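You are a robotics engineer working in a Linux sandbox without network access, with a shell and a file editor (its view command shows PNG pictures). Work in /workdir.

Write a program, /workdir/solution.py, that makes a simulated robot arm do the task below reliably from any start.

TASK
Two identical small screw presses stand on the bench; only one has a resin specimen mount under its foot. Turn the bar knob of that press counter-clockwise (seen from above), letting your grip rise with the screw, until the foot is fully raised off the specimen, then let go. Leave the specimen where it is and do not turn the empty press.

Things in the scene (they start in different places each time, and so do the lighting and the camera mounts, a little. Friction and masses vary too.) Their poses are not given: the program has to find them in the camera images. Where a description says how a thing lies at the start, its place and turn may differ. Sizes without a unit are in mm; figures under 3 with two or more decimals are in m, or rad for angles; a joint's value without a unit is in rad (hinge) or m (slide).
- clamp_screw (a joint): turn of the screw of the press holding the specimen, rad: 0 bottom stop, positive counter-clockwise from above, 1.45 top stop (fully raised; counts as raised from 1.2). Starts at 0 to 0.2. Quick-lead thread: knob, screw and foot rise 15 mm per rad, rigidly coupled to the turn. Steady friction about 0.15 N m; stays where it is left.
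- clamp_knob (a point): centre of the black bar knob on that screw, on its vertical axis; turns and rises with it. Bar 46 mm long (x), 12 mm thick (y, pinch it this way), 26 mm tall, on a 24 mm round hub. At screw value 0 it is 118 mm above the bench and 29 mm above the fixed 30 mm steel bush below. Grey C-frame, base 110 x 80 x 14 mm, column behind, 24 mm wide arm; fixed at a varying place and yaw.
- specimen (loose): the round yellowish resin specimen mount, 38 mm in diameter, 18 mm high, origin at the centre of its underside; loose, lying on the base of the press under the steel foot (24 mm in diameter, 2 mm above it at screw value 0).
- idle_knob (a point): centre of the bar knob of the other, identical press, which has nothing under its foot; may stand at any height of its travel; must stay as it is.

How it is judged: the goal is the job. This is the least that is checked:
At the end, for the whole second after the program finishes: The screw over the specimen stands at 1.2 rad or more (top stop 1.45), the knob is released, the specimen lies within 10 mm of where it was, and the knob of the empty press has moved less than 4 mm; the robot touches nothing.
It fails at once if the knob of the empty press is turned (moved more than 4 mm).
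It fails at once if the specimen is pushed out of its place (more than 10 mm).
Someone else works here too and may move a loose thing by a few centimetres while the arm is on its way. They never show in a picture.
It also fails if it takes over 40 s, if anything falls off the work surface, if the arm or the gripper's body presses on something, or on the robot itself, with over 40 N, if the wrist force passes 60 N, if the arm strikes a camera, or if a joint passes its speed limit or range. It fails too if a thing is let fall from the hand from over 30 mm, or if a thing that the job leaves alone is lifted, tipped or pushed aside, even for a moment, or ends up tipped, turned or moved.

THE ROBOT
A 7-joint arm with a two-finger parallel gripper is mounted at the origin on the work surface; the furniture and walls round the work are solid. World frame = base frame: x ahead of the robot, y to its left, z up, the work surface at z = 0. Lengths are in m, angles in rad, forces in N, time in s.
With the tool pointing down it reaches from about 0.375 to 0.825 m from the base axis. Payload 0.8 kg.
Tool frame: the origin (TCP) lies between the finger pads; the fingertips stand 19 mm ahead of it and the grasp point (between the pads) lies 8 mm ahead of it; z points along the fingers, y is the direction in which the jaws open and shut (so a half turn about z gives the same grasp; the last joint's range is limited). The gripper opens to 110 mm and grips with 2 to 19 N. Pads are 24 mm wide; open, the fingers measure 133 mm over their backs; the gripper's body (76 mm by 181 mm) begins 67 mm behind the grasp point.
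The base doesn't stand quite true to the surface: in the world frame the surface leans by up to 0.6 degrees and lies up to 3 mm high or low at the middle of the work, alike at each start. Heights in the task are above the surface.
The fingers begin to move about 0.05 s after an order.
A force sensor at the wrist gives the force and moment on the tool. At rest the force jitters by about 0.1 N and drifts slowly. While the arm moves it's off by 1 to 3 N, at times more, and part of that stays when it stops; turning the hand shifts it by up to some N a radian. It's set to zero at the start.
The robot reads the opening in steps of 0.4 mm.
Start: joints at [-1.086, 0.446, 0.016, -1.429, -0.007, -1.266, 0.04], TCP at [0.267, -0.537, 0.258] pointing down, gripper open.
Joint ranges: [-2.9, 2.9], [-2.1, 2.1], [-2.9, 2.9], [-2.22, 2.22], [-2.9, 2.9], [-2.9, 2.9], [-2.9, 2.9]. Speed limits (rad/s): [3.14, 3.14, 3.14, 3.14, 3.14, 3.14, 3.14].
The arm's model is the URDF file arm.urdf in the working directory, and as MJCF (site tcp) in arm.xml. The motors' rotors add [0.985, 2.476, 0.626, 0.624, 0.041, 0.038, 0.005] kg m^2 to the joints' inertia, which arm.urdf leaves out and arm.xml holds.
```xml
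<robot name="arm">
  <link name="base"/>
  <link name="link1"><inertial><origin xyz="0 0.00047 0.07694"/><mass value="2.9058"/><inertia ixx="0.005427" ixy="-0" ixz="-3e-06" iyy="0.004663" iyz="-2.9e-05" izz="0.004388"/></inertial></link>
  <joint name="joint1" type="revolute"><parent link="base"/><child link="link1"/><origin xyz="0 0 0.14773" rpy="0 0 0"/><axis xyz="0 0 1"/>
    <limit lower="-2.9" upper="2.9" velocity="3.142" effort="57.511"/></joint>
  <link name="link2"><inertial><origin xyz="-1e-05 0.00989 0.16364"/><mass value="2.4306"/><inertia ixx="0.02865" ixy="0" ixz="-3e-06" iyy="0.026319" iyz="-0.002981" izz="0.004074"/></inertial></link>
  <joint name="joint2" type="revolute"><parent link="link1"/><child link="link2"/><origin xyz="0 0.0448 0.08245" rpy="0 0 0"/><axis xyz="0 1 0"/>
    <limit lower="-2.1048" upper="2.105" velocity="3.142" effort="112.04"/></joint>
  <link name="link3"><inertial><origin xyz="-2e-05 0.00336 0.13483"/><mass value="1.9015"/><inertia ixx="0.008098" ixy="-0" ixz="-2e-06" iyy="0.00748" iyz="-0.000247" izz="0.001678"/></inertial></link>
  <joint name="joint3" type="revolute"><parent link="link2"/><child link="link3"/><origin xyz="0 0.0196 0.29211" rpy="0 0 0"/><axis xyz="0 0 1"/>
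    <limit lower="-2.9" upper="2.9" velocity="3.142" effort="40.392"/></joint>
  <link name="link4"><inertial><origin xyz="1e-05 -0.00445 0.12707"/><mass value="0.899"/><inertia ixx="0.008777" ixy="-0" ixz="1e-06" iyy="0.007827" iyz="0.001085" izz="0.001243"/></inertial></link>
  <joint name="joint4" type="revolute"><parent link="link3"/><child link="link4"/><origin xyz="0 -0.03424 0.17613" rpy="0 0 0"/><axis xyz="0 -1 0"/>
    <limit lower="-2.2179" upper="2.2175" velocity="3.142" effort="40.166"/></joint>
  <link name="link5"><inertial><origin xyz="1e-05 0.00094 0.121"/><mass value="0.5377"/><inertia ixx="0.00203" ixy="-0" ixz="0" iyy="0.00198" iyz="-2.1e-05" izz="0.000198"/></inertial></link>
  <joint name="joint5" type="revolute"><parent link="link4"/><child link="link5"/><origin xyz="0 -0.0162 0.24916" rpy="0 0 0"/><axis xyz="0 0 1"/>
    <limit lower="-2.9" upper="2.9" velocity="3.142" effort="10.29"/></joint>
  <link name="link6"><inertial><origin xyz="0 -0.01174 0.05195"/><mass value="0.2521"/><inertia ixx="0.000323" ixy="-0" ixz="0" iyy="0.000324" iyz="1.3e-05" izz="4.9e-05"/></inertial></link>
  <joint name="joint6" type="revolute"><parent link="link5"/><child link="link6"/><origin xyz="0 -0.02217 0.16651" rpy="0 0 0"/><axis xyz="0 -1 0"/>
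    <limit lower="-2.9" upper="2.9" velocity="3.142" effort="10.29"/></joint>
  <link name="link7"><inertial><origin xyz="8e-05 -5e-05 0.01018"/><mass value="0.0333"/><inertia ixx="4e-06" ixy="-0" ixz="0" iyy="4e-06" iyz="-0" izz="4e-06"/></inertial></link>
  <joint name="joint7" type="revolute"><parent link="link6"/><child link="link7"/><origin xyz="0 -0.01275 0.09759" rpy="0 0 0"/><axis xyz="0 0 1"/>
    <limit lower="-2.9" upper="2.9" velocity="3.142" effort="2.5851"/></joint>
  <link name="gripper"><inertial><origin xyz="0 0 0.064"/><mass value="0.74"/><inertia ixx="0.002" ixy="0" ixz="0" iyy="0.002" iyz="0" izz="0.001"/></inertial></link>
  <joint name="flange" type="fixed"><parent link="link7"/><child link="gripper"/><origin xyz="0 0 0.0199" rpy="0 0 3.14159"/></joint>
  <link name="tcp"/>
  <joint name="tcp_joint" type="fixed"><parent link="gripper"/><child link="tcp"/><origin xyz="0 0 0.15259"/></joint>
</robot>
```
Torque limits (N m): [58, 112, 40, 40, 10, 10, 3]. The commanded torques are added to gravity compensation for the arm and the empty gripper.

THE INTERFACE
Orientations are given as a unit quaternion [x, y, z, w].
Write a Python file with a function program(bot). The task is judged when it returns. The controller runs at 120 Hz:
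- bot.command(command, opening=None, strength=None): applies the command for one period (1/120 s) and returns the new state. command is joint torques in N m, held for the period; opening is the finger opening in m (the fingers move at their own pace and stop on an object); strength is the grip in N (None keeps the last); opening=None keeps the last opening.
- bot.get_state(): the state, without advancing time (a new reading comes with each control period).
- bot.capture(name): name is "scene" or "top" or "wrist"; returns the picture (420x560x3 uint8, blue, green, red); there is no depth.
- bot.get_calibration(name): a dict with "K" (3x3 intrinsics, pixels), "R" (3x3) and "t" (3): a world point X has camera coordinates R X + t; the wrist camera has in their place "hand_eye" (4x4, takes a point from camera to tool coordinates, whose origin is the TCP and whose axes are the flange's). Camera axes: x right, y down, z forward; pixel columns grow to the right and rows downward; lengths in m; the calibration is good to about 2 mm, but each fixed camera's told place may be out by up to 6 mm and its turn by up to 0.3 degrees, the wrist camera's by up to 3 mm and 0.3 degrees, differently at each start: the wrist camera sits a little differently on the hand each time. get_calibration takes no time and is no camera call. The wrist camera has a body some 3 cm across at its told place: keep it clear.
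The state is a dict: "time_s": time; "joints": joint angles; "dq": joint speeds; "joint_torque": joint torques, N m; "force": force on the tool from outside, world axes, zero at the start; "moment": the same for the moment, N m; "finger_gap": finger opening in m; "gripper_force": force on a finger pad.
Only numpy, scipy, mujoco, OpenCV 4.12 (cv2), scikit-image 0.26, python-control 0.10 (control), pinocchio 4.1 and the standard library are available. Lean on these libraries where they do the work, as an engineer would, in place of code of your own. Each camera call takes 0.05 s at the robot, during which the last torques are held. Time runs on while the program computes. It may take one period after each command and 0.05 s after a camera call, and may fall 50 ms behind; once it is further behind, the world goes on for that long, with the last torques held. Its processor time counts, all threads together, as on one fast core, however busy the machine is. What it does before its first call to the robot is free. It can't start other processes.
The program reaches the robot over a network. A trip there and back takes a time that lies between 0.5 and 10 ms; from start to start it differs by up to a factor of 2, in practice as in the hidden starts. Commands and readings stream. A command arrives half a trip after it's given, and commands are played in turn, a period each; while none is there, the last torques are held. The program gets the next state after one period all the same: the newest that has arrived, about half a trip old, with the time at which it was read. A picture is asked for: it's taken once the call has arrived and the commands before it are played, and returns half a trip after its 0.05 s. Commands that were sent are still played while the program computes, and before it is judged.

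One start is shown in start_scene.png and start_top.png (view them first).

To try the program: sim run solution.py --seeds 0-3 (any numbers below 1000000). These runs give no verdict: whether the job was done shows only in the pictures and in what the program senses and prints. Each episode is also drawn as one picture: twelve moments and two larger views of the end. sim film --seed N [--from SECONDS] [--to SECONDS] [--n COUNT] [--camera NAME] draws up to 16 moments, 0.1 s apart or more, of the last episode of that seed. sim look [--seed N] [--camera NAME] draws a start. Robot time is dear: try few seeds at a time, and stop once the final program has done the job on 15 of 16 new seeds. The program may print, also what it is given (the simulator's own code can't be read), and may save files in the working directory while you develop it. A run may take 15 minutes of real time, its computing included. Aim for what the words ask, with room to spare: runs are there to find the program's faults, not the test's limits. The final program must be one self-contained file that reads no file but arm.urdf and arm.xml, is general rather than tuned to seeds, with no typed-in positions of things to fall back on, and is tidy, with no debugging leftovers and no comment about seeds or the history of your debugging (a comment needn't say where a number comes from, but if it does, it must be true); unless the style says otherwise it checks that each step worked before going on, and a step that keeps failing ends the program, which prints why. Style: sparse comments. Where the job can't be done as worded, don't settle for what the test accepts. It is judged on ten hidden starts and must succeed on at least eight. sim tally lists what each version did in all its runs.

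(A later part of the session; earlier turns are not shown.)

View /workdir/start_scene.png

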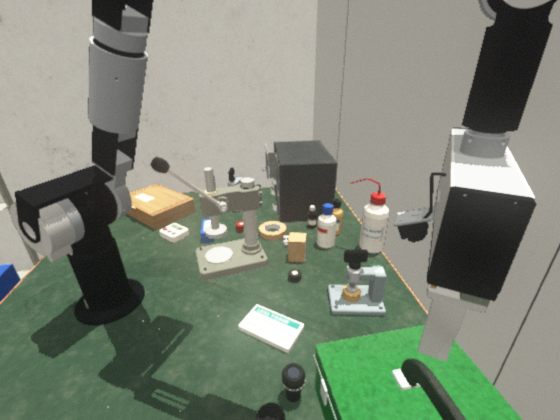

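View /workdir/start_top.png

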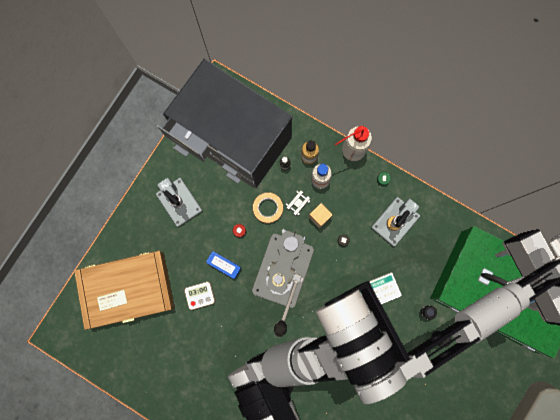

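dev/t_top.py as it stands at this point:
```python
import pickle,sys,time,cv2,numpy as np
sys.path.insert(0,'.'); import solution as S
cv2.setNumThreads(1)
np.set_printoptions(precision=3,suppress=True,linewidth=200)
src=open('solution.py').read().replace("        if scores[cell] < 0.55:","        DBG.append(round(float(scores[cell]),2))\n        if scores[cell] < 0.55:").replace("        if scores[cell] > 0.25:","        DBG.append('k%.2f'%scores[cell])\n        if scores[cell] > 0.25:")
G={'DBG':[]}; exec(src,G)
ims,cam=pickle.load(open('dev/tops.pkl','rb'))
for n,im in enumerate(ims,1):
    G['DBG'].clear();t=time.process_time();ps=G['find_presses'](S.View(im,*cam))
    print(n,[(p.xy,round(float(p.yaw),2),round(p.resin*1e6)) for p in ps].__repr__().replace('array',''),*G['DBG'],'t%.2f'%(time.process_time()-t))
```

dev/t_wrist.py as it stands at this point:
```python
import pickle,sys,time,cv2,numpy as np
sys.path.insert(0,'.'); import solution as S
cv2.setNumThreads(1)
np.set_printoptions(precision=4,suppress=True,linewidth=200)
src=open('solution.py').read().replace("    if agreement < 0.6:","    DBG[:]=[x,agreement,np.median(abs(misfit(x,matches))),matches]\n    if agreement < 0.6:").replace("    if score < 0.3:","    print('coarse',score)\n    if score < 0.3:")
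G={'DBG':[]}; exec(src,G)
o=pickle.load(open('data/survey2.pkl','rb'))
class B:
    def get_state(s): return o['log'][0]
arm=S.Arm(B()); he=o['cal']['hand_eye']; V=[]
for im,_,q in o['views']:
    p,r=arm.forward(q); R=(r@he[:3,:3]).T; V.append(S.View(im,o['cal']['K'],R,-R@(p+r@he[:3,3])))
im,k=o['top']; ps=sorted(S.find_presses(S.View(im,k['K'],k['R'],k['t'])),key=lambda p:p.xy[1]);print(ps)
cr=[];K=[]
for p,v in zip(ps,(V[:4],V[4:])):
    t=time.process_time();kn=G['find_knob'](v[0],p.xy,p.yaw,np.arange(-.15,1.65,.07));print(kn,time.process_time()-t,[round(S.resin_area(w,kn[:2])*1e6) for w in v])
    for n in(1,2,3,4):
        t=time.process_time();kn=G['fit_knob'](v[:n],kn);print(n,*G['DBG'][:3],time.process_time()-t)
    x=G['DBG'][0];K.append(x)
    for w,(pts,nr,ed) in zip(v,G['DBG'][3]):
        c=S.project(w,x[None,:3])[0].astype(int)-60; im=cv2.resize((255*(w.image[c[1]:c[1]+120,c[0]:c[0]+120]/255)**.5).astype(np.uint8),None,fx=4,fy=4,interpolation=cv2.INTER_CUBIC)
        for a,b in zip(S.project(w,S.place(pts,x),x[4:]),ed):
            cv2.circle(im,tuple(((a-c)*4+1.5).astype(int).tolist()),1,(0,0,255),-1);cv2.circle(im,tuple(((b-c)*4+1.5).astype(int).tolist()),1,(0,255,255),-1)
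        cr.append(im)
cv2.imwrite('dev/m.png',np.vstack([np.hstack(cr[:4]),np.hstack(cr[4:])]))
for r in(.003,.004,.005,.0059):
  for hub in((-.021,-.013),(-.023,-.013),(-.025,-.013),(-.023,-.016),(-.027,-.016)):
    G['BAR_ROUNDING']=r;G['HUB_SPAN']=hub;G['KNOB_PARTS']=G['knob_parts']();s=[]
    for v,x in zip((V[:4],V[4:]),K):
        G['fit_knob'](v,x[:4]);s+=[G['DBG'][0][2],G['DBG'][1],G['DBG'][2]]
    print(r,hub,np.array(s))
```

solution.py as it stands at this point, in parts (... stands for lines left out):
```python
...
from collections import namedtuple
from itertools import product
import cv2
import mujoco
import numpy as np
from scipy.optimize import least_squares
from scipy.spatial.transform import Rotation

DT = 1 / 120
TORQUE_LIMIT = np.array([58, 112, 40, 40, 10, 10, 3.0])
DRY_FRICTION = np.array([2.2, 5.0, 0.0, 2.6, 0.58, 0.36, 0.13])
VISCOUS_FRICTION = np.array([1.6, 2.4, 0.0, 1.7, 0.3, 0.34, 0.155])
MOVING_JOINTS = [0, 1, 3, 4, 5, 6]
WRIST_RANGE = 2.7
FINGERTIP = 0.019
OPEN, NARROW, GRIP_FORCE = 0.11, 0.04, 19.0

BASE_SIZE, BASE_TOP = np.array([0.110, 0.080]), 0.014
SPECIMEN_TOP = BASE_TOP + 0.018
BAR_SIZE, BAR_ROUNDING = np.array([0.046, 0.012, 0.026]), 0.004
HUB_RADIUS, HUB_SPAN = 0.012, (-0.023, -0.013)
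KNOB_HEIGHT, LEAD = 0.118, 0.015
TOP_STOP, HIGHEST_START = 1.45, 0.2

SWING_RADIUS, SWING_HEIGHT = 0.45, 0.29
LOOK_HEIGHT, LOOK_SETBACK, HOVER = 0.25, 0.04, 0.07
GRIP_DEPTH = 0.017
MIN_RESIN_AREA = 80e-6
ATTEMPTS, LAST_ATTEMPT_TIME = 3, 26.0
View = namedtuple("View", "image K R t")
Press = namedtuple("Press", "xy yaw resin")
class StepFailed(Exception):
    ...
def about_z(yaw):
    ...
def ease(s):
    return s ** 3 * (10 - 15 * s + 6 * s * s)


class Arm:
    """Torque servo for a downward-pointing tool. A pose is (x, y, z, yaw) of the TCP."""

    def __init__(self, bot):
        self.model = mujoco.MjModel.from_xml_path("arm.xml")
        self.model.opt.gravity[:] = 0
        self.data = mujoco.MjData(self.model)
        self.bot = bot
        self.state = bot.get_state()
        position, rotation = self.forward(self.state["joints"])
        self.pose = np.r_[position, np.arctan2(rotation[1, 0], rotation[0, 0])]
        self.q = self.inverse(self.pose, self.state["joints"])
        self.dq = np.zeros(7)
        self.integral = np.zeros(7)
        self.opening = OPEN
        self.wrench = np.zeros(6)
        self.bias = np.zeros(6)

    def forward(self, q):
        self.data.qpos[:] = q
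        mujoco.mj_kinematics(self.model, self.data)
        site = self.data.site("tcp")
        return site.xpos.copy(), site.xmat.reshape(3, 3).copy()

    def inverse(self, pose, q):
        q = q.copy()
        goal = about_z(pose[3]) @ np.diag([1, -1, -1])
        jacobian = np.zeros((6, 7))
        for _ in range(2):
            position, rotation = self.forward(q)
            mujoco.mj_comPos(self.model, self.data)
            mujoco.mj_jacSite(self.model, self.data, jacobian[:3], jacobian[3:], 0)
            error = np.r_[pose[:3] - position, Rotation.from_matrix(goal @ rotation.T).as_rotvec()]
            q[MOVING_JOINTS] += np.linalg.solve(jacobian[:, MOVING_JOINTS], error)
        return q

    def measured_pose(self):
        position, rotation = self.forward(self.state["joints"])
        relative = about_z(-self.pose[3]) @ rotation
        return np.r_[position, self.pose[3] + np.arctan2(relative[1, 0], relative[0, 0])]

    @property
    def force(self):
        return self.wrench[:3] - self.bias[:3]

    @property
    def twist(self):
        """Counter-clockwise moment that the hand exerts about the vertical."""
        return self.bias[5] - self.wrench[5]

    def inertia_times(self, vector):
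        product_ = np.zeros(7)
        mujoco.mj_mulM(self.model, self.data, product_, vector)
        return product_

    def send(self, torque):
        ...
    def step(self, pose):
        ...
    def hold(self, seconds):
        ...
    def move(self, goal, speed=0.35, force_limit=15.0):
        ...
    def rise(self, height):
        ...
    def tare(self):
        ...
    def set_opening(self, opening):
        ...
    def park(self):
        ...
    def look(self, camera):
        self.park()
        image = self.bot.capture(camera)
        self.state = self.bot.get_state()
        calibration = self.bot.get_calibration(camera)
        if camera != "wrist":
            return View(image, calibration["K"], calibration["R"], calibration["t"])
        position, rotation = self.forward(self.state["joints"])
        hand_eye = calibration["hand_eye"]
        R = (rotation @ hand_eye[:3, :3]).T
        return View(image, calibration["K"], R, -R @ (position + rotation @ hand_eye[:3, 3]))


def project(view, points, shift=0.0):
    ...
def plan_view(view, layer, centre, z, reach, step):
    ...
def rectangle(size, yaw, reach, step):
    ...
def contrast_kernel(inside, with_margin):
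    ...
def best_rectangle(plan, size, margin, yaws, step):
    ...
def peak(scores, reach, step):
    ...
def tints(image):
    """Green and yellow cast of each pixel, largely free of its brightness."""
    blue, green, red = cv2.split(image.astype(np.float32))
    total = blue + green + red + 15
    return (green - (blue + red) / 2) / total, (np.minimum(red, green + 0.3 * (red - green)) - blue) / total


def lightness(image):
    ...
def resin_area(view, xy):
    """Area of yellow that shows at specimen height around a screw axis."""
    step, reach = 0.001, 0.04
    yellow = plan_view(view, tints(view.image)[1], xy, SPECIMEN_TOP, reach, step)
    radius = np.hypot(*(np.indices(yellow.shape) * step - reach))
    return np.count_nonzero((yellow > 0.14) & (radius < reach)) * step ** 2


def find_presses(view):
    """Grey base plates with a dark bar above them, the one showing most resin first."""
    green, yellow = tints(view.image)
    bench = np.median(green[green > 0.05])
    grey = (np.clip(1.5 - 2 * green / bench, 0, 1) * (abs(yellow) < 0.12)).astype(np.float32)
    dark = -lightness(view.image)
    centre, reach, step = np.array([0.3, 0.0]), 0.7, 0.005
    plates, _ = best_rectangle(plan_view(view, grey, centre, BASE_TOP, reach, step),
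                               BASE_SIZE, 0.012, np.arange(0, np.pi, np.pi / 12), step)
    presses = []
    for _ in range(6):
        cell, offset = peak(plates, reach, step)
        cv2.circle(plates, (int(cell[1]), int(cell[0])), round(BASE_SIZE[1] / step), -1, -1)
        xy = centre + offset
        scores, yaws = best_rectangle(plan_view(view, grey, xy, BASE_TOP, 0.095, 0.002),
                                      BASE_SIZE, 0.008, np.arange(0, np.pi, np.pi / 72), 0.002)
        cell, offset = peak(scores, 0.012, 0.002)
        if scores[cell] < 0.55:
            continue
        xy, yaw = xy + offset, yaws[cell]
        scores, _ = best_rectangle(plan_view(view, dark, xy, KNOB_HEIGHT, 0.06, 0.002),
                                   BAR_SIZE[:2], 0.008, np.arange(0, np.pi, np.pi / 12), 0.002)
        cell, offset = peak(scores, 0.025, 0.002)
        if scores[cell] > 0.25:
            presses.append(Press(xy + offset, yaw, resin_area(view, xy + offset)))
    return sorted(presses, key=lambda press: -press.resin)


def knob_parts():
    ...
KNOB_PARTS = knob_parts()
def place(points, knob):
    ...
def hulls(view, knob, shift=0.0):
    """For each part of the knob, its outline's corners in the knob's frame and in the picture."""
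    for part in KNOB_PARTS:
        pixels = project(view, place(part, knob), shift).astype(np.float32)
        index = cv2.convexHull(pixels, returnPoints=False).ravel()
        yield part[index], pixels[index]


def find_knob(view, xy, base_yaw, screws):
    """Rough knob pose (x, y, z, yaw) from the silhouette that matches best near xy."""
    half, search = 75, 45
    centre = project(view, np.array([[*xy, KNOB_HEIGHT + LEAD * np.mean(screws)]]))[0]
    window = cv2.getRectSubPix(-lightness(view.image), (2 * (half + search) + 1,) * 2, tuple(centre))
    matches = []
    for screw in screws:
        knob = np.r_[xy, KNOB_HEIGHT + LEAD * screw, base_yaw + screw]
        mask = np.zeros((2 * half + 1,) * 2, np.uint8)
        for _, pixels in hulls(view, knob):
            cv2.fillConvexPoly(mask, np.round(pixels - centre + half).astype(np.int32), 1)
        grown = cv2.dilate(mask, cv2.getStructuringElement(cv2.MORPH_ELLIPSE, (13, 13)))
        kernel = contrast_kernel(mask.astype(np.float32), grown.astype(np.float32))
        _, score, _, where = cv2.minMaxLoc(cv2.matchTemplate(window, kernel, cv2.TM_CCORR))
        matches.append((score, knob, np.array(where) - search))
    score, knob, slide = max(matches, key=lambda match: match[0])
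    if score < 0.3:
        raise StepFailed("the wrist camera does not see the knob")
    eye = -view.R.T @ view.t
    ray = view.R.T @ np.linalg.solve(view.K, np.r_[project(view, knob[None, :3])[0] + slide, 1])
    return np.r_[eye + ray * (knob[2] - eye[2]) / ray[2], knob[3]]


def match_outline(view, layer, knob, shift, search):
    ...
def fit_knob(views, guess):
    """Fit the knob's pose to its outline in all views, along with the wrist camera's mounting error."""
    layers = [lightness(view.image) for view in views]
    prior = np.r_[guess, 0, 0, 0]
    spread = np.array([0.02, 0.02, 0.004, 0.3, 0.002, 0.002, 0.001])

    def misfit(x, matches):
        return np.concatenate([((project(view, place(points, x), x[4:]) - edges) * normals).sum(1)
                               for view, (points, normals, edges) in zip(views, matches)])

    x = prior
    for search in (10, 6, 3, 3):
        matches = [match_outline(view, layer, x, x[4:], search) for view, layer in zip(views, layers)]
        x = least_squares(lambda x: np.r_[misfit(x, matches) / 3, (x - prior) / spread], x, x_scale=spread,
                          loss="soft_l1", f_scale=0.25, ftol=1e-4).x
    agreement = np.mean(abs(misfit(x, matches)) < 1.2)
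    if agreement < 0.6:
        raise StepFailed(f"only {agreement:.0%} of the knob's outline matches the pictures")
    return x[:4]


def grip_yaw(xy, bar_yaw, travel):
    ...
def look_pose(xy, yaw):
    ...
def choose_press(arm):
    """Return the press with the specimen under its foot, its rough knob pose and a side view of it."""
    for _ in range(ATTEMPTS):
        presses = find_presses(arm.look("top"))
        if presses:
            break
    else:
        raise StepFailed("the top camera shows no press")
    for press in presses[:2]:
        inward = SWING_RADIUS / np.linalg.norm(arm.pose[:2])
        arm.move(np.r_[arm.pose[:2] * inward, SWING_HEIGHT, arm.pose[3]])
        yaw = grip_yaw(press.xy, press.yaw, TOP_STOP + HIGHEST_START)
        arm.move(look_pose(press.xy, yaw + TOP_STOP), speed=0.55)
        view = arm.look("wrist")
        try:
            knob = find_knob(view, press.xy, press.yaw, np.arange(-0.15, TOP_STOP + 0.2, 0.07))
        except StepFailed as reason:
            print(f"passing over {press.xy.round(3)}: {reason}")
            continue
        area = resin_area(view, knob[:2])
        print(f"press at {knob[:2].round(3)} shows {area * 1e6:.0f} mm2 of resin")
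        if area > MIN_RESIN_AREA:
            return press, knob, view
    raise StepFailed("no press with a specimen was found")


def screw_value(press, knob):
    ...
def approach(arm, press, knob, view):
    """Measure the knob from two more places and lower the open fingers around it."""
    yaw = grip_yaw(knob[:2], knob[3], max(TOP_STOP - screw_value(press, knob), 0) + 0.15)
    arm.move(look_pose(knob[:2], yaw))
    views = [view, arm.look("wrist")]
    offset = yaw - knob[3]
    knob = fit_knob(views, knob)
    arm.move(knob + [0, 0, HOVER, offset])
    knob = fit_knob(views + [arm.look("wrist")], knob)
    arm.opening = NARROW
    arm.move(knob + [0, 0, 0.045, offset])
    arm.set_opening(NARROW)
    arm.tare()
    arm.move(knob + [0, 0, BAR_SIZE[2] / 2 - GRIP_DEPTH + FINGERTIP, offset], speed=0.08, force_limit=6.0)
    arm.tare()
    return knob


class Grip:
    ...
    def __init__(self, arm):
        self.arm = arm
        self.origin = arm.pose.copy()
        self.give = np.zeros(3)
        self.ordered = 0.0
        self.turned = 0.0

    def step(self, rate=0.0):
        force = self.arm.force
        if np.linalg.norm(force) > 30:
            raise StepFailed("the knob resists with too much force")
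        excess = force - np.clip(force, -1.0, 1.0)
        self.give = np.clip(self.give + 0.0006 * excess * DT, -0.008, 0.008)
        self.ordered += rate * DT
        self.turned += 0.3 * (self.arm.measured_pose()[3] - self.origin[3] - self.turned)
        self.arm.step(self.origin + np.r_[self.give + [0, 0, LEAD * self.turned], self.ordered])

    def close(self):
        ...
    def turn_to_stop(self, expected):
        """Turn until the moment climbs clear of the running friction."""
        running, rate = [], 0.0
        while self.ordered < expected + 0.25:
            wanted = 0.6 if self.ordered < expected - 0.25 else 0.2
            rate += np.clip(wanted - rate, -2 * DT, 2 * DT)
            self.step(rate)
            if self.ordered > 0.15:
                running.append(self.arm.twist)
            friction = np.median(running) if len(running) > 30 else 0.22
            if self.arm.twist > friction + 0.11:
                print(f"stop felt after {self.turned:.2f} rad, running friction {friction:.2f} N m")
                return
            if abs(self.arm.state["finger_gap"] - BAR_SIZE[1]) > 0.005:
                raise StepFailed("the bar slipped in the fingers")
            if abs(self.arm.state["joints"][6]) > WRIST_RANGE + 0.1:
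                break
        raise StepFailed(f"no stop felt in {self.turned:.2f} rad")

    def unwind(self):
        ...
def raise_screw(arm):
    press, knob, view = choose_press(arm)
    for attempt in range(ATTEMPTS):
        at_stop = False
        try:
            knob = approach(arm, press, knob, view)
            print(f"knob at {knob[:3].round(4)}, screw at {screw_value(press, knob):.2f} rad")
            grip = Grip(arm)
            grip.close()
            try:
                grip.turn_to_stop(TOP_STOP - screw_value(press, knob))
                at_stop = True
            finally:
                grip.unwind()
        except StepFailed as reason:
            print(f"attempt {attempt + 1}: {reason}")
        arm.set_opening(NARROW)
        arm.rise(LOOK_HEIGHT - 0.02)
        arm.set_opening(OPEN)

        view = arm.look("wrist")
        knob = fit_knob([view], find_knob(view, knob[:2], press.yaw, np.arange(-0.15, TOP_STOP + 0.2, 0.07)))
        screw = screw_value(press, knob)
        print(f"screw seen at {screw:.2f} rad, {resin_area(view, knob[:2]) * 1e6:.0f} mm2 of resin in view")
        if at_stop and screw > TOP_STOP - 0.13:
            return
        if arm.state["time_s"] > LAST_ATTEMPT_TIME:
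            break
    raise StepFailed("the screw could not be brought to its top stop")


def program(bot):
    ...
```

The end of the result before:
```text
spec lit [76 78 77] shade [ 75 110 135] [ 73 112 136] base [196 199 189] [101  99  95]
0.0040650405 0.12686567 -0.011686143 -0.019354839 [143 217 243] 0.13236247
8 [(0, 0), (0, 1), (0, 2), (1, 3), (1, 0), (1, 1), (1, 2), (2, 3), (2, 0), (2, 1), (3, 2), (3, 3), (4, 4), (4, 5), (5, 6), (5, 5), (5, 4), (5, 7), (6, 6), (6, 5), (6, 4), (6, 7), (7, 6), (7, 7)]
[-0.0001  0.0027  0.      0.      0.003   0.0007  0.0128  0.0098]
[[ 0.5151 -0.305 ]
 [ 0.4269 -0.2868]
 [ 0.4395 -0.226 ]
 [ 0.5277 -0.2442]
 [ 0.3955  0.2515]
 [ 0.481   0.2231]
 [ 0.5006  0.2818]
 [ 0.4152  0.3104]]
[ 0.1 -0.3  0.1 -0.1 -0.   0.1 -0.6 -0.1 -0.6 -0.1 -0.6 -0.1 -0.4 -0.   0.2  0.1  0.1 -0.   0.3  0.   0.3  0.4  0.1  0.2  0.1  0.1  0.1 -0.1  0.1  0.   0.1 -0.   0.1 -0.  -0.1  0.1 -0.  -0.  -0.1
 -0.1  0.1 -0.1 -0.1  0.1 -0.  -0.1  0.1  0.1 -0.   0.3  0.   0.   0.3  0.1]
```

```bash
cd /workdir; python - <<'E'
s=open('solution.py').read()
def rep(a,b):
    global s
    assert s.count(a)==1,a
    s=s.replace(a,b)
rep("0.026]), 0.004","0.026]), 0.0055")
rep("(-0.023, -0.013)","(-0.023, -0.016)")
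rep("""    blue, green, red = cv2.split(image.astype(np.float32))
    total = blue + green + red + 15
    return (green - (blue + red) / 2) / total, (np.minimum(red, green + 0.3 * (red - green)) - blue) / total
""","""    blue, green, red = cv2.split(image.astype(np.float32))
    total = blue + green + red + 15
    return (green - (blue + red) / 2) / total, (red - blue) / (total + 45)
""")
rep('''    """Area of yellow that shows at specimen height around a screw axis."""
    step, reach = 0.001, 0.04
    yellow = plan_view(view, tints(view.image)[1], xy, SPECIMEN_TOP, reach, step)
    radius = np.hypot(*(np.indices(yellow.shape) * step - reach))
    return np.count_nonzero((yellow > 0.14) & (radius < reach)) * step ** 2
''','''    """Area at specimen height around a screw axis that is yellower than the press."""
    step, reach = 0.001, 0.04
    yellow = plan_view(view, tints(view.image)[1], xy, SPECIMEN_TOP, reach, step)
    near = np.hypot(*(np.indices(yellow.shape) * step - reach)) < reach
    yellow = cv2.medianBlur(yellow, 3)[near]
    return np.count_nonzero(yellow > np.median(yellow) + 0.07) * step ** 2
''')
rep("""    plates, _ = best_rectangle(plan_view(view, grey, centre, BASE_TOP, reach, step),
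                               BASE_SIZE, 0.012, np.arange(0, np.pi, np.pi / 12), step)
""","""    plates, rough_yaws = best_rectangle(plan_view(view, grey, centre, BASE_TOP, reach, step),
                                        BASE_SIZE, 0.012, np.arange(0, np.pi, np.pi / 12), step)
""")
rep("""BASE_TOP, 0.095, 0.002),
                                      BASE_SIZE, 0.008, np.arange(0, np.pi, np.pi / 72), 0.002)""","""BASE_TOP, 0.09, 0.002),
                                      BASE_SIZE, 0.008, rough_yaws[cell] + np.linspace(-0.24, 0.24, 17), 0.002)""")
rep("for _ in range(6):","for _ in range(5):")
rep('''    """Fit the knob's pose to its outline in all views, along with the wrist camera's mounting error."""
    layers = [lightness(view.image) for view in views]
    prior = np.r_[guess, 0, 0, 0]
    spread = np.array([0.02, 0.02, 0.004, 0.3, 0.002, 0.002, 0.001])
''','''    """Fit the knob's pose to its outline in all views.

    The wrist camera's mounting error (x[4:7]) and the blur of the outline (x[7]) are fitted with it.
    """
    layers = [lightness(view.image) for view in views]
    prior = np.r_[guess, 0, 0, 0, 0]
    spread = np.array([0.02, 0.02, 0.006, 0.3, 0.003, 0.003, 0.001, 0.5])
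''')
rep("place(points, x), x[4:]) - edges) * normals).sum(1)","place(points, x), x[4:7]) - edges) * normals).sum(1) + x[7]")
rep("layer, x, x[4:], search)","layer, x, x[4:7], search)")
open('solution.py','w').write(s)
E
sed -i 's/x\[4:\])/x[4:7])/; s/for r in(.003,.004,.005,.0059)/for r in(.004,.005,.0055,.0059)/; s/for hub in(.*):/for hub in((-.023,-.016),(-.022,-.017),(-.024,-.018),(-.021,-.016)):/' dev/t_wrist.py; python dev/t_wrist.py; python dev/t_top.py | cut -c1-170
```

```text
[Press(xy=array([ 0.472, -0.263]), yaw=np.float64(2.9397932657906436), resin=np.float64(0.0)), Press(xy=array([0.445, 0.269]), yaw=np.float64(2.8197932657906435), resin=np.float64(0.0006299999999999999))]
coarse 1.061455488204956
[ 0.4671 -0.2602  0.1252  3.4198] 0.2863926819999998 [0, 0, 0, 0]
1 [ 0.4671 -0.2597  0.1251  3.4483  0.      0.      0.     -0.0883] 1.0 0.3309828849255687 0.023999112000000267
2 [ 0.4673 -0.2629  0.1253  3.4436  0.0011  0.0028  0.     -0.1684] 0.9794520547945206 0.3331626864485918 0.04479219300000015
3 [ 0.4675 -0.2625  0.1273  3.4472  0.0011  0.0019 -0.     -0.3069] 0.9642857142857143 0.3326248222762246 0.08186146599999988
4 [ 0.4675 -0.2624  0.1281  3.4464  0.0012  0.0015  0.     -0.4646] 0.9235474006116208 0.4331495674268951 0.075448352
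coarse 1.0528626441955566
[0.4381 0.272  0.12   2.9498] 0.4093630450000001 [424, 189, 176, 446]
1 [ 0.4384  0.2732  0.1182  2.9523  0.     -0.0001  0.     -0.1551] 1.0 0.1801197058516607 0.045294120000000326
2 [ 0.4386  0.2708  0.1193  2.9478  0.0012  0.0017 -0.     -0.4148] 0.9328859060402684 0.3500981209472139 0.049277899999999875
3 [ 0.4387  0.2708  0.1198  2.9468  0.0013  0.0015  0.     -0.4845] 0.8796680497925311 0.286391028459026 0.09505122799999999
4 [ 0.4384  0.2706  0.1184  2.9478  0.001   0.0021  0.0001 -0.4135] 0.9213836477987422 0.34634785177004584 0.13251670800000026
0.004 (-0.023, -0.016) [0.1251 0.9767 0.356  0.1154 0.9788 0.2727]
0.004 (-0.022, -0.017) [0.125  0.971  0.3381 0.1156 0.9817 0.3062]
0.004 (-0.024, -0.018) [0.1247 0.9913 0.3557 0.1152 0.9908 0.2604]
0.004 (-0.021, -0.016) [0.1254 0.9242 0.3108 0.1154 0.9698 0.3076]
0.005 (-0.023, -0.016) [0.1276 0.9491 0.3472 0.1176 0.9383 0.254 ]
0.005 (-0.022, -0.017) [0.1274 0.9701 0.3455 0.1176 0.9568 0.2475]
0.005 (-0.024, -0.018) [0.1272 0.9793 0.3656 0.1175 0.972  0.2929]
0.005 (-0.021, -0.016) [0.1275 0.9396 0.358  0.1177 0.9381 0.279 ]
0.0055 (-0.023, -0.016) [0.1282 0.9149 0.4693 0.1181 0.9119 0.3699]
0.0055 (-0.022, -0.017) [0.1283 0.9607 0.3833 0.1181 0.9401 0.3407]
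0.0055 (-0.024, -0.018) [0.128  0.9187 0.4709 0.1183 0.9589 0.3551]
0.0055 (-0.021, -0.016) [0.1281 0.9266 0.3918 0.1183 0.9094 0.303 ]
0.0059 (-0.023, -0.016) [0.1286 0.9144 0.3833 0.119  0.8864 0.3222]
0.0059 (-0.022, -0.017) [0.1285 0.92   0.4182 0.1188 0.8959 0.291 ]
0.0059 (-0.024, -0.018) [0.1289 0.9036 0.4613 0.1191 0.8864 0.4408]
0.0059 (-0.021, -0.016) [0.1287 0.8951 0.4404 0.1188 0.9057 0.3409]
1 [(([ 0.357, -0.235]), 0.32, 639), (([0.4  , 0.288]), 0.0, 0)] 0.78 k0.69 0.8 k0.79 0.45 0.44 0.46 t1.25
2 [(([0.435, 0.274]), 2.82, 621), (([ 0.462, -0.255]), 2.94, 0)] 0.8 k0.65 0.77 k0.89 0.45 0.45 0.49 t1.14
3 [(([ 0.422, -0.298]), 0.32, 607), (([0.432, 0.156]), 2.59, 0)] 0.82 k0.65 0.73 k0.69 0.46 0.46 0.46 t1.16
4 [(([0.478, 0.255]), 0.0, 562), (([ 0.445, -0.263]), 2.94, 0)] 0.79 k0.82 0.75 k0.95 0.57 k0.14 0.56 k0.14 0.57 k0.14 t1.29
5 [(([ 0.351, -0.374]), 2.91, 665), (([0.441, 0.274]), 2.68, 0)] 0.85 k0.73 0.67 k0.68 0.46 0.46 0.49 t1.22
6 [(([ 0.365, -0.367]), 0.35, 505), (([0.442, 0.207]), 0.0, 0)] 0.79 k0.60 0.76 k0.59 0.45 0.47 0.47 t1.14
7 [(([ 0.419, -0.248]), 2.65, 579), (([0.425, 0.23 ]), 0.09, 0)] 0.79 k0.73 0.76 k0.81 0.46 0.46 0.41 t1.14
8 [(([0.424, 0.262]), 0.82, 648), (([ 0.383, -0.314]), 2.39, 0)] 0.75 k0.76 0.75 k0.71 0.46 0.44 0.46 t1.13
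9 [(([ 0.462, -0.255]), 0.52, 626), (([0.441, 0.193]), 0.61, 0)] 0.81 k0.78 0.75 k0.81 0.45 0.45 0.49 t1.13
10 [(([0.44 , 0.197]), 2.71, 433), (([ 0.451, -0.295]), 0.61, 0)] 0.81 k0.62 0.79 k0.67 0.45 0.46 0.46 t1.14
11 [(([0.422, 0.324]), 2.62, 656), (([ 0.407, -0.244]), 2.68, 0)] 0.74 k0.86 0.77 k0.81 0.45 0.45 0.5 t1.15
12 [(([ 0.348, -0.239]), 3.0, 356), (([0.4  , 0.229]), 2.88, 0)] 0.8 k0.84 0.73 k0.88 0.45 0.45 0.49 t1.20
13 [(([ 0.4  , -0.305]), -0.12, 472), (([0.491, 0.255]), 2.77, 0)] 0.77 k0.61 0.77 k0.67 0.45 0.45 0.46 t1.17
14 [(([ 0.382, -0.249]), 0.52, 562), (([0.463, 0.228]), 0.49, 0)] 0.83 k0.57 0.81 k0.78 0.45 0.45 0.48 t1.20
15 [(([0.43 , 0.221]), 2.97, 497), (([ 0.397, -0.303]), 2.88, 0)] 0.81 k0.69 0.78 k0.59 0.45 0.45 0.46 t1.16
16 [(([ 0.403, -0.388]), 0.11, 580), (([0.429, 0.211]), 0.43, 0)] 0.78 k0.78 0.65 k0.83 0.46 0.45 0.49 t1.26
17 [(([0.413, 0.258]), -0.06, 673), (([ 0.45 , -0.296]), 0.0, 0)] 0.76 k0.60 0.75 k0.67 0.46 0.46 0.46 t1.17
18 [(([ 0.469, -0.251]), 2.82, 685), (([0.454, 0.219]), 0.12, 0)] 0.78 k0.64 0.73 k0.84 0.46 0.44 0.47 t1.16
19 [(([ 0.479, -0.273]), 2.97, 634), (([0.392, 0.219]), 2.88, 0)] 0.82 k0.64 0.74 k0.88 0.46 0.44 0.41 t1.14
20 [(([ 0.413, -0.299]), 0.09, 571), (([0.394, 0.206]), 0.64, 0)] 0.78 k0.71 0.61 k0.53 0.45 0.44 0.46 t1.15
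21 [(([0.403, 0.206]), 2.88, 595), (([ 0.431, -0.278]), 2.53, 0)] 0.77 k0.51 0.79 k0.66 0.46 0.46 0.47 t1.16
22 [(([ 0.403, -0.335]), 0.17, 629), (([0.445, 0.191]), 0.29, 0)] 0.81 k0.86 0.76 k0.88 0.46 0.46 0.46 t1.16
23 [(([0.447, 0.303]), 0.12, 701), (([ 0.427, -0.233]), 2.88, 0)] 0.78 k0.72 0.7 k0.89 0.44 0.45 0.42 t1.15
24 [(([ 0.351, -0.245]), -0.06, 471), (([0.444, 0.205]), 2.53, 0)] 0.84 k0.68 0.76 k0.54 0.46 0.45 0.46 t1.16
25 [(([0.405, 0.187]), 0.03, 520), (([ 0.362, -0.332]), 0.17, 0)] 0.78 k0.59 0.73 k0.70 0.45 0.43 0.41 t1.15
26 [(([0.42 , 0.155]), 2.97, 579), (([ 0.414, -0.295]), 2.48, 0)] 0.76 k0.66 0.76 k0.73 0.45 0.45 0.47 t1.16
27 [(([ 0.357, -0.263]), 2.68, 468), (([0.4  , 0.182]), -0.03, 0)] 0.81 k0.75 0.7 k0.81 0.45 0.46 0.49 t1.15
28 [(([0.492, 0.261]), 2.56, 639), (([ 0.417, -0.285]), 0.29, 0)] 0.79 k0.68 0.8 k0.76 0.45 0.44 0.49 t1.15
29 [(([0.398, 0.154]), 3.0, 474), (([ 0.37 , -0.325]), 3.0, 0)] 0.77 k0.69 0.77 k0.87 0.45 0.45 0.45 t1.15
30 [(([0.482, 0.293]), 0.12, 686), (([ 0.439, -0.254]), 2.53, 0)] 0.76 k0.84 0.7 k0.58 0.44 0.44 0.48 t1.15
31 [(([ 0.439, -0.295]), 0.09, 693), (([0.426, 0.197]), -0.06, 0)] 0.76 k0.59 0.68 k0.88 0.46 0.45 0.49 t1.15
32 [(([ 0.356, -0.341]), 2.42, 629), (([0.392, 0.229]), 0.41, 0)] 0.8 k0.98 0.7 k0.96 0.45 0.45 0.47 t1.15
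33 [(([ 0.419, -0.32 ]), 2.5, 632), (([0.42 , 0.218]), 0.35, 0)] 0.79 k0.88 0.67 k0.85 0.5 0.51 0.5 t1.14
34 [(([0.425, 0.19 ]), 0.2, 418), (([ 0.425, -0.231]), 0.17, 0)] 0.79 k0.51 0.77 k0.54 0.45 0.45 0.46 t1.15
35 [(([ 0.379, -0.376]), 0.64, 601), (([0.401, 0.232]), 0.79, 0)] 0.81 k0.59 0.82 k0.61 0.46 0.45 0.46 t1.15
36 [(([0.471, 0.295]), 0.14, 716), (([ 0.421, -0.294]), 0.32, 0)] 0.83 k0.72 0.74 k0.79 0.46 0.45 0.46 t1.16
37 [(([ 0.416, -0.259]), 0.17, 664), (([0.409, 0.214]), 2.88, 0)] 0.84 k0.80 0.74 k0.87 0.47 0.45 0.42 t1.17
38 [(([0.425, 0.27 ]), -0.03, 615), (([ 0.459, -0.261]), 2.71, 0)] 0.79 k0.67 0.77 k0.79 0.45 0.46 0.46 t1.17
39 [(([ 0.37 , -0.283]), -0.06, 590), (([0.453, 0.236]), 2.91, 0)] 0.78 k0.84 0.69 k0.87 0.5 0.45 0.48 t1.16
40 [(([ 0.422, -0.274]), 2.45, 571), (([0.427, 0.216]), 2.85, 0)] 0.82 k0.69 0.77 k0.59 0.46 0.44 0.46 t1.18
41 [(([ 0.384, -0.297]), 2.62, 630), (([0.434, 0.251]), 0.64, 0)] 0.8 k0.71 0.69 k0.51 0.45 0.44 0.48 t1.17
42 [(([0.489, 0.255]), 0.64, 680), (([ 0.391, -0.257]), 0.23, 0)] 0.82 k0.58 0.77 k0.57 0.46 0.45 0.48 t1.15
43 [(([0.428, 0.17 ]), 0.06, 522), (([ 0.42 , -0.304]), 2.76, 0)] 0.78 k0.76 0.76 k0.86 0.46 0.46 0.46 t1.15
44 [(([0.447, 0.243]), 0.38, 616), (([ 0.422, -0.225]), 2.91, 0)] 0.78 k0.75 0.72 k0.73 0.45 0.44 0.47 t1.15
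```

```bash
cd /workdir; python - <<'E'
s=open('solution.py').read()
def rep(a,b):
    global s
    assert s.count(a)==1,a
    s=s.replace(a,b)
rep("0.026]), 0.0055","0.026]), 0.004")
rep("(-0.023, -0.016)","(-0.024, -0.018)")
rep("        if scores[cell] < 0.55:","        if scores[cell] < 0.52 or not REACH[0] < np.linalg.norm(xy) < REACH[1]:")
rep("WRIST_RANGE = 2.7\n","WRIST_RANGE = 2.7\nREACH = (0.375, 0.825)\n")
open('solution.py','w').write(s)
E
cat > dev/wrap.py <<'E'

_prog=program; _LOG=[]; _V=[]; _FIT=[]
_send=Arm.send; _look=Arm.look; _fit=fit_knob
def _s(self,t):
    _send(self,t); _LOG.append(dict(self.state,tau=t,pose=self.pose.copy(),mp=self.measured_pose(),qr=self.q,F=self.force,tw=self.twist,op=self.opening))
def _l(self,c):
    v=_look(self,c); _V.append((c,tuple(v),self.state['time_s'])); return v
def _f(views,g):
    k=_fit(views,g); print('  fit',len(views),k.round(4)); return k
Arm.send=_s; Arm.look=_l; fit_knob=_f
def program(bot):
    import pickle,os
    try: _prog(bot)
    finally:
        n=f"/workdir/data/run{len(os.listdir('/workdir/data'))}.pkl"; print(n)
        pickle.dump((_LOG,_V),open(n,'wb'))
E
cat > dev/plot.py <<'E'
import pickle,sys,numpy as np,cv2
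import matplotlib; matplotlib.use('Agg'); import matplotlib.pyplot as plt
fs=sys.argv[1:]; f,A=plt.subplots(6,len(fs),figsize=(9*len(fs),15),squeeze=False); rows=[]
for a,fn in zip(A.T,fs):
    L,V=pickle.load(open(f'data/run{fn}.pkl','rb')); g=lambda k:np.array([l[k] for l in L]); t=g('time_s')
    e=g('pose')-g('mp'); a[0].plot(t,e[:,:3]*1e3);a[0].plot(t,e[:,3]*100);a[0].set_ylabel('err mm, crad')
    a[1].plot(t,g('F'));a[1].set_ylabel('F'); a[2].plot(t,g('tw'));a[2].plot(t,g('mp')[:,2]);a[2].set_ylabel('twist,z')
    a[3].plot(t,g('finger_gap')*1e3);a[3].plot(t,g('gripper_force'));a[3].set_ylim(0,45)
    i=np.argmax(g('op')==0); s=g('op')==0; a[4].plot(t[s],(g('mp')[s,:3]-g('mp')[i,:3]-np.outer(g('mp')[s,3]-g('mp')[i,3],[0,0,.015]))*1e3); a[4].set_ylabel('give mm')
    a[5].plot(t,g('dq'))
    for x in a: x.grid()
    rows.append(np.hstack([v[1][0] for v in V if v[0]=='wrist'][-4:]))
plt.tight_layout();plt.savefig('dev/p.png',dpi=75); cv2.imwrite('dev/m.png',np.vstack(rows))
E
cat solution.py dev/wrap.py > dev/logged.py; sim run dev/logged.py --seeds 1-2
```

```text
seed 1: ran (25.46 s, 1.56 s of it while the program computed)
  peaks (forces smoothed over 0.04 s; joint_speed as a share of its limit): {'wrist_N': 8.99, 'joint_speed': 0.61}
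  printed:
    press at [ 0.36  -0.246] shows 679 mm2 of resin
      fit 2 [ 0.3619 -0.2442  0.1198  0.4715]
      fit 3 [ 0.3619 -0.2443  0.1191  0.4711]
    knob at [ 0.3619 -0.2443  0.1191], screw at 0.15 rad
    stop felt after 0.03 rad, running friction 0.22 N m
      fit 1 [ 0.359  -0.2434  0.1199  0.5164]
    screw seen at 0.19 rad, 148 mm2 of resin in view
      fit 2 [ 0.3592 -0.2433  0.1203  0.515 ]
      fit 3 [ 0.3591 -0.2434  0.1201  0.5141]
    knob at [ 0.3591 -0.2434  0.1201], screw at 0.19 rad
    stop felt after 1.25 rad, running friction 0.17 N m
      fit 1 [ 0.3599 -0.2469  0.1379  1.7592]
    screw seen at 1.44 rad, 555 mm2 of resin in view
    done: the foot is fully raised and the knob released
    /workdir/data/run4.pkl
seed 2: ran (18.83 s, 1.44 s of it while the program computed)
  peaks (forces smoothed over 0.04 s; joint_speed as a share of its limit): {'wrist_N': 8.46, 'joint_speed': 0.56}
  printed:
    press at [0.438 0.269] shows 330 mm2 of resin
      fit 2 [0.4383 0.2705 0.1168 2.9483]
      fit 3 [0.4383 0.2705 0.1158 2.9503]
    knob at [0.4383 0.2705 0.1158], screw at 0.13 rad
    stop felt after 1.32 rad, running friction 0.16 N m
      fit 1 [0.4369 0.2667 0.1327 4.2688]
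    screw seen at 1.45 rad, 492 mm2 of resin in view
    done: the foot is fully raised and the knob released
    /workdir/data/run3.pkl
seed 1 drawn, picture: /workdir/pics/film_6_1.png
seed 2 drawn, picture: /workdir/pics/film_6_2.png
2 run
```

```bash
cd /workdir; python dev/plot.py 4 3
```

View /workdir/dev/p.png

View /workdir/pics/film_6_2.png

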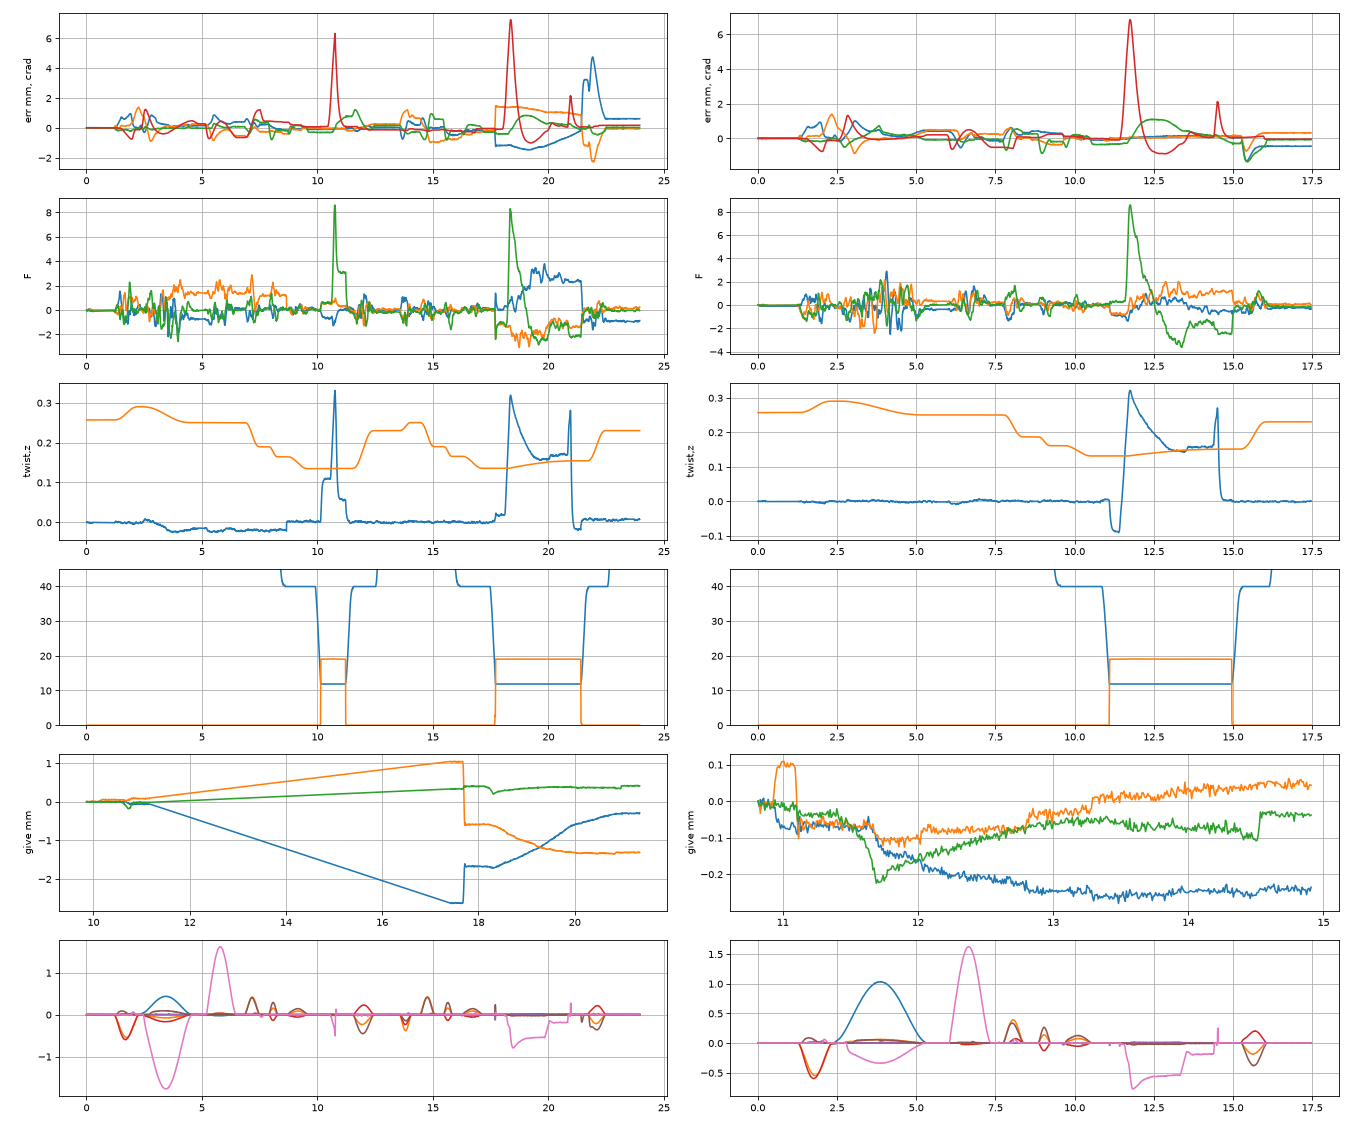

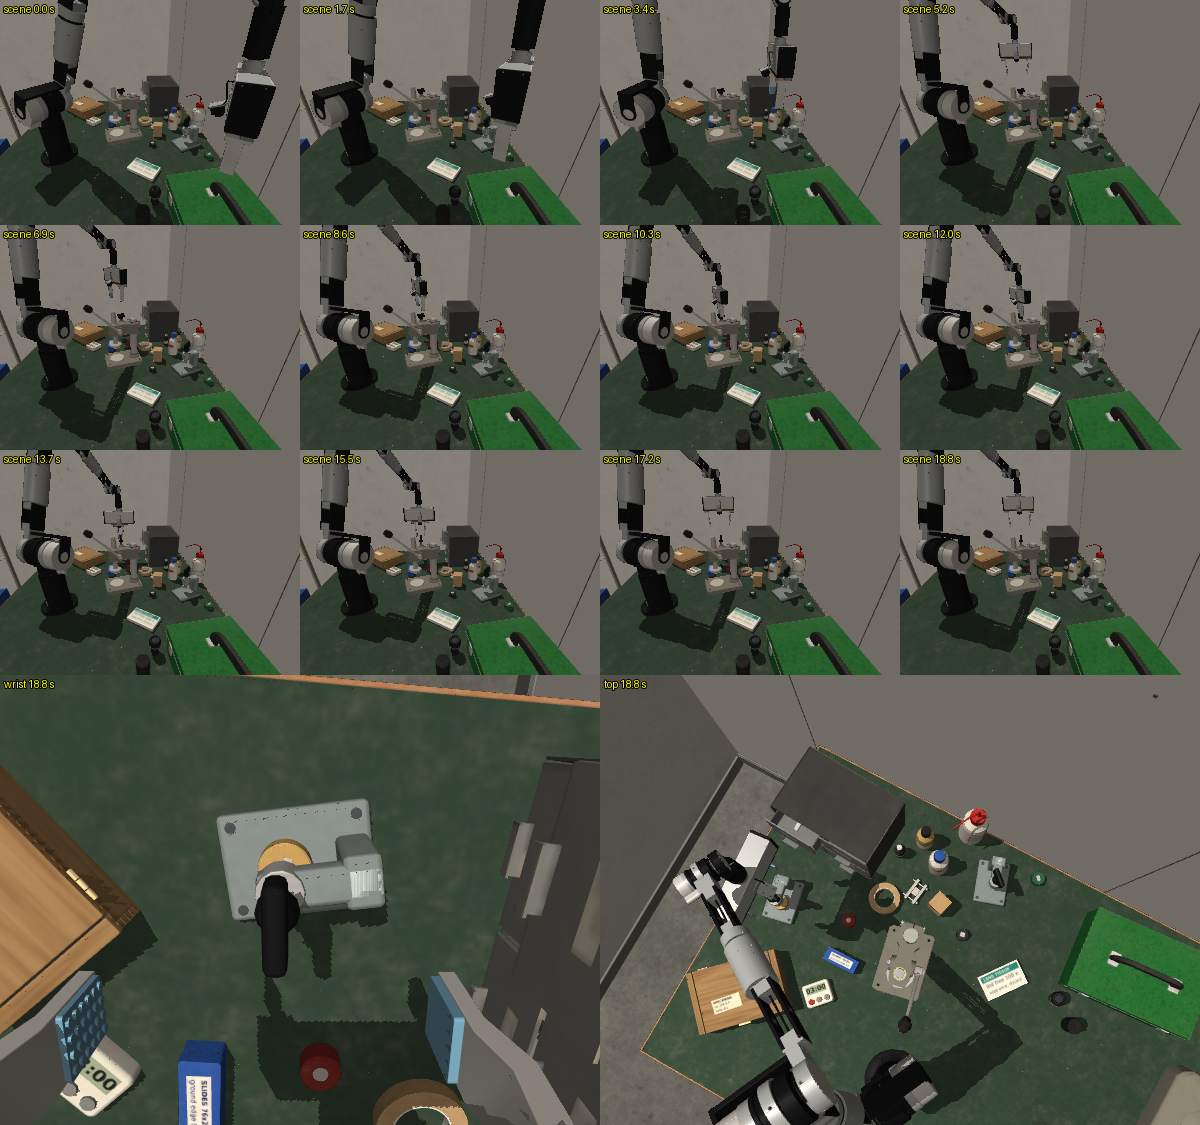

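```bash
cd /workdir; python - <<'E'
s=open('solution.py').read()
def rep(a,b):
    global s
    assert s.count(a)==1,a
    s=s.replace(a,b)
rep('''    def twist(self):
        """Counter-clockwise moment that the hand exerts about the vertical."""
        return self.bias[5] - self.wrench[5]
''','''    def moment(self):
        return self.wrench[3:] - self.bias[3:]
''')
rep("""        product_ = np.zeros(7)
        mujoco.mj_mulM(self.model, self.data, product_, vector)
        return product_
""","""        result = np.zeros(7)
        mujoco.mj_mulM(self.model, self.data, result, vector)
        return result
""")
rep("        self.bias = np.zeros(6)\n","        self.bias = np.zeros(6)\n        self.camera_shift = np.zeros(3)\n")
rep("-R @ (position + rotation @ hand_eye[:3, 3]))","self.camera_shift - R @ (position + rotation @ hand_eye[:3, 3]))")
rep('''    """Fit the knob's pose to its outline in all views.

    The wrist camera's mounting error (x[4:7]) and the blur of the outline (x[7]) are fitted with it.
''','''    """Fit the knob's outline in all views; returns its pose and the wrist camera's mounting error.

    The unknowns are that pose (x[:4]), that error (x[4:7]) and the blur of the outline (x[7]).
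''')
rep("    return x[:4]\n","    return x[:4], x[4:7]\n")
rep("    knob = fit_knob(views, knob)\n","    knob, _ = fit_knob(views, knob)\n")
rep("""    knob = fit_knob(views + [arm.look("wrist")], knob)
""","""    knob, shift = fit_knob(views + [arm.look("wrist")], knob)
    arm.camera_shift += shift
""")
rep("""        self.ordered = 0.0
        self.turned = 0.0

""",'''        self.ordered = 0.0

    @property
    def turned(self):
        return self.arm.measured_pose()[3] - self.origin[3]

    @property
    def drive(self):
        """Moment on the screw, including what a pull on the knob adds through the thread."""
        return -self.arm.moment[2] - LEAD * self.arm.force[2]

''')
rep("""        self.turned += 0.3 * (self.arm.measured_pose()[3] - self.origin[3] - self.turned)
""","")
rep("LEAD * self.turned]","LEAD * self.ordered]")
rep("-2 * DT, 2 * DT)","-1.5 * DT, 0.8 * DT)")
rep("running.append(self.arm.twist)","running.append(self.drive)")
rep("if self.arm.twist > friction + 0.11:","if self.drive > friction + 0.12:")
rep("""        knob = fit_knob([view], find_knob(view, knob[:2], press.yaw, np.arange(-0.15, TOP_STOP + 0.2, 0.07)))
""","""        knob, _ = fit_knob([view], find_knob(view, knob[:2], press.yaw))
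""")
rep("find_knob(view, press.xy, press.yaw, np.arange(-0.15, TOP_STOP + 0.2, 0.07))","find_knob(view, press.xy, press.yaw)")
rep("def find_knob(view, xy, base_yaw, screws):","def find_knob(view, xy, base_yaw):")
rep("    half, search = 75, 45\n","    half, search = 75, 45\n    screws = np.arange(-0.15, TOP_STOP + 0.2, 0.07)\n")
rep("""    for press in presses[:2]:
""","""    plain_from_above = len(presses) > 1 and presses[1].resin < MIN_RESIN_AREA < presses[0].resin / 3
    for press in presses[:2]:
""")
rep("        if area > MIN_RESIN_AREA:","        if area > MIN_RESIN_AREA or (plain_from_above and press is presses[0]):")
open('solution.py','w').write(s)
E
sed -i 's/tw=self.twist/tw=-self.moment[2]-LEAD*self.force[2]/; s/k.round(4))/k[0].round(4),k[1].round(4))/' dev/wrap.py
cat solution.py dev/wrap.py > dev/logged.py; sim run dev/logged.py --seeds 19,20,13
```

```text
seed 19: ran (20.12 s, 1.11 s of it while the program computed)
  peaks (forces smoothed over 0.04 s; joint_speed as a share of its limit): {'wrist_N': 4.79, 'joint_speed': 0.65}
  printed:
    press at [ 0.479 -0.282] shows 609 mm2 of resin
      fit 2 [ 0.481  -0.283   0.1195  3.0877] [-0.0014  0.0005  0.    ]
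      fit 3 [ 0.4811 -0.2829  0.1189  3.0884] [-0.0014  0.0008  0.    ]
    knob at [ 0.4811 -0.2829  0.1189], screw at 0.12 rad
    stop felt after 1.33 rad, running friction 0.19 N m
      fit 1 [ 0.4813 -0.2825  0.1387  4.4175] [-0.     -0.0001  0.    ]
    screw seen at 1.45 rad, 440 mm2 of resin in view
    done: the foot is fully raised and the knob released
    /workdir/data/run6.pkl
seed 20: ran (20.57 s, 0.96 s of it while the program computed)
  peaks (forces smoothed over 0.04 s; joint_speed as a share of its limit): {'wrist_N': 4.9, 'joint_speed': 0.65}
  printed:
    press at [ 0.417 -0.307] shows 564 mm2 of resin
      fit 2 [ 0.4167 -0.3058  0.118   0.1153] [-0.0002  0.001   0.    ]
      fit 3 [ 0.4164 -0.3058  0.1191  0.1145] [ 0.0001  0.0006 -0.    ]
    knob at [ 0.4164 -0.3058  0.1191], screw at -0.01 rad
    stop felt after 1.44 rad, running friction 0.17 N m
      fit 1 [ 0.4167 -0.3043  0.1374  1.5502] [-0.     -0.0001  0.    ]
    screw seen at 1.43 rad, 550 mm2 of resin in view
    done: the foot is fully raised and the knob released
    /workdir/data/run7.pkl
seed 13: ran (16.87 s, 0.95 s of it while the program computed)
  peaks (forces smoothed over 0.04 s; joint_speed as a share of its limit): {'wrist_N': 4.69, 'joint_speed': 0.56}
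  printed:
    press at [ 0.403 -0.313] shows 458 mm2 of resin
      fit 2 [ 0.404  -0.3135  0.1179 -0.0281] [0.0016 0.0006 0.    ]
      fit 3 [ 0.4039 -0.3136  0.1184 -0.0288] [ 0.0018  0.0005 -0.    ]
    knob at [ 0.4039 -0.3136  0.1184], screw at 0.09 rad
    stop felt after 1.37 rad, running friction 0.20 N m
      fit 1 [ 0.4037 -0.3133  0.1395  1.3358] [ 0. -0.  0.]
    screw seen at 1.46 rad, 548 mm2 of resin in view
    done: the foot is fully raised and the knob released
    /workdir/data/run5.pkl
seed 13 drawn, picture: /workdir/pics/film_9_13.png
seed 19 drawn, picture: /workdir/pics/film_9_19.png
seed 20 drawn, picture: /workdir/pics/film_9_20.png
3 run
```

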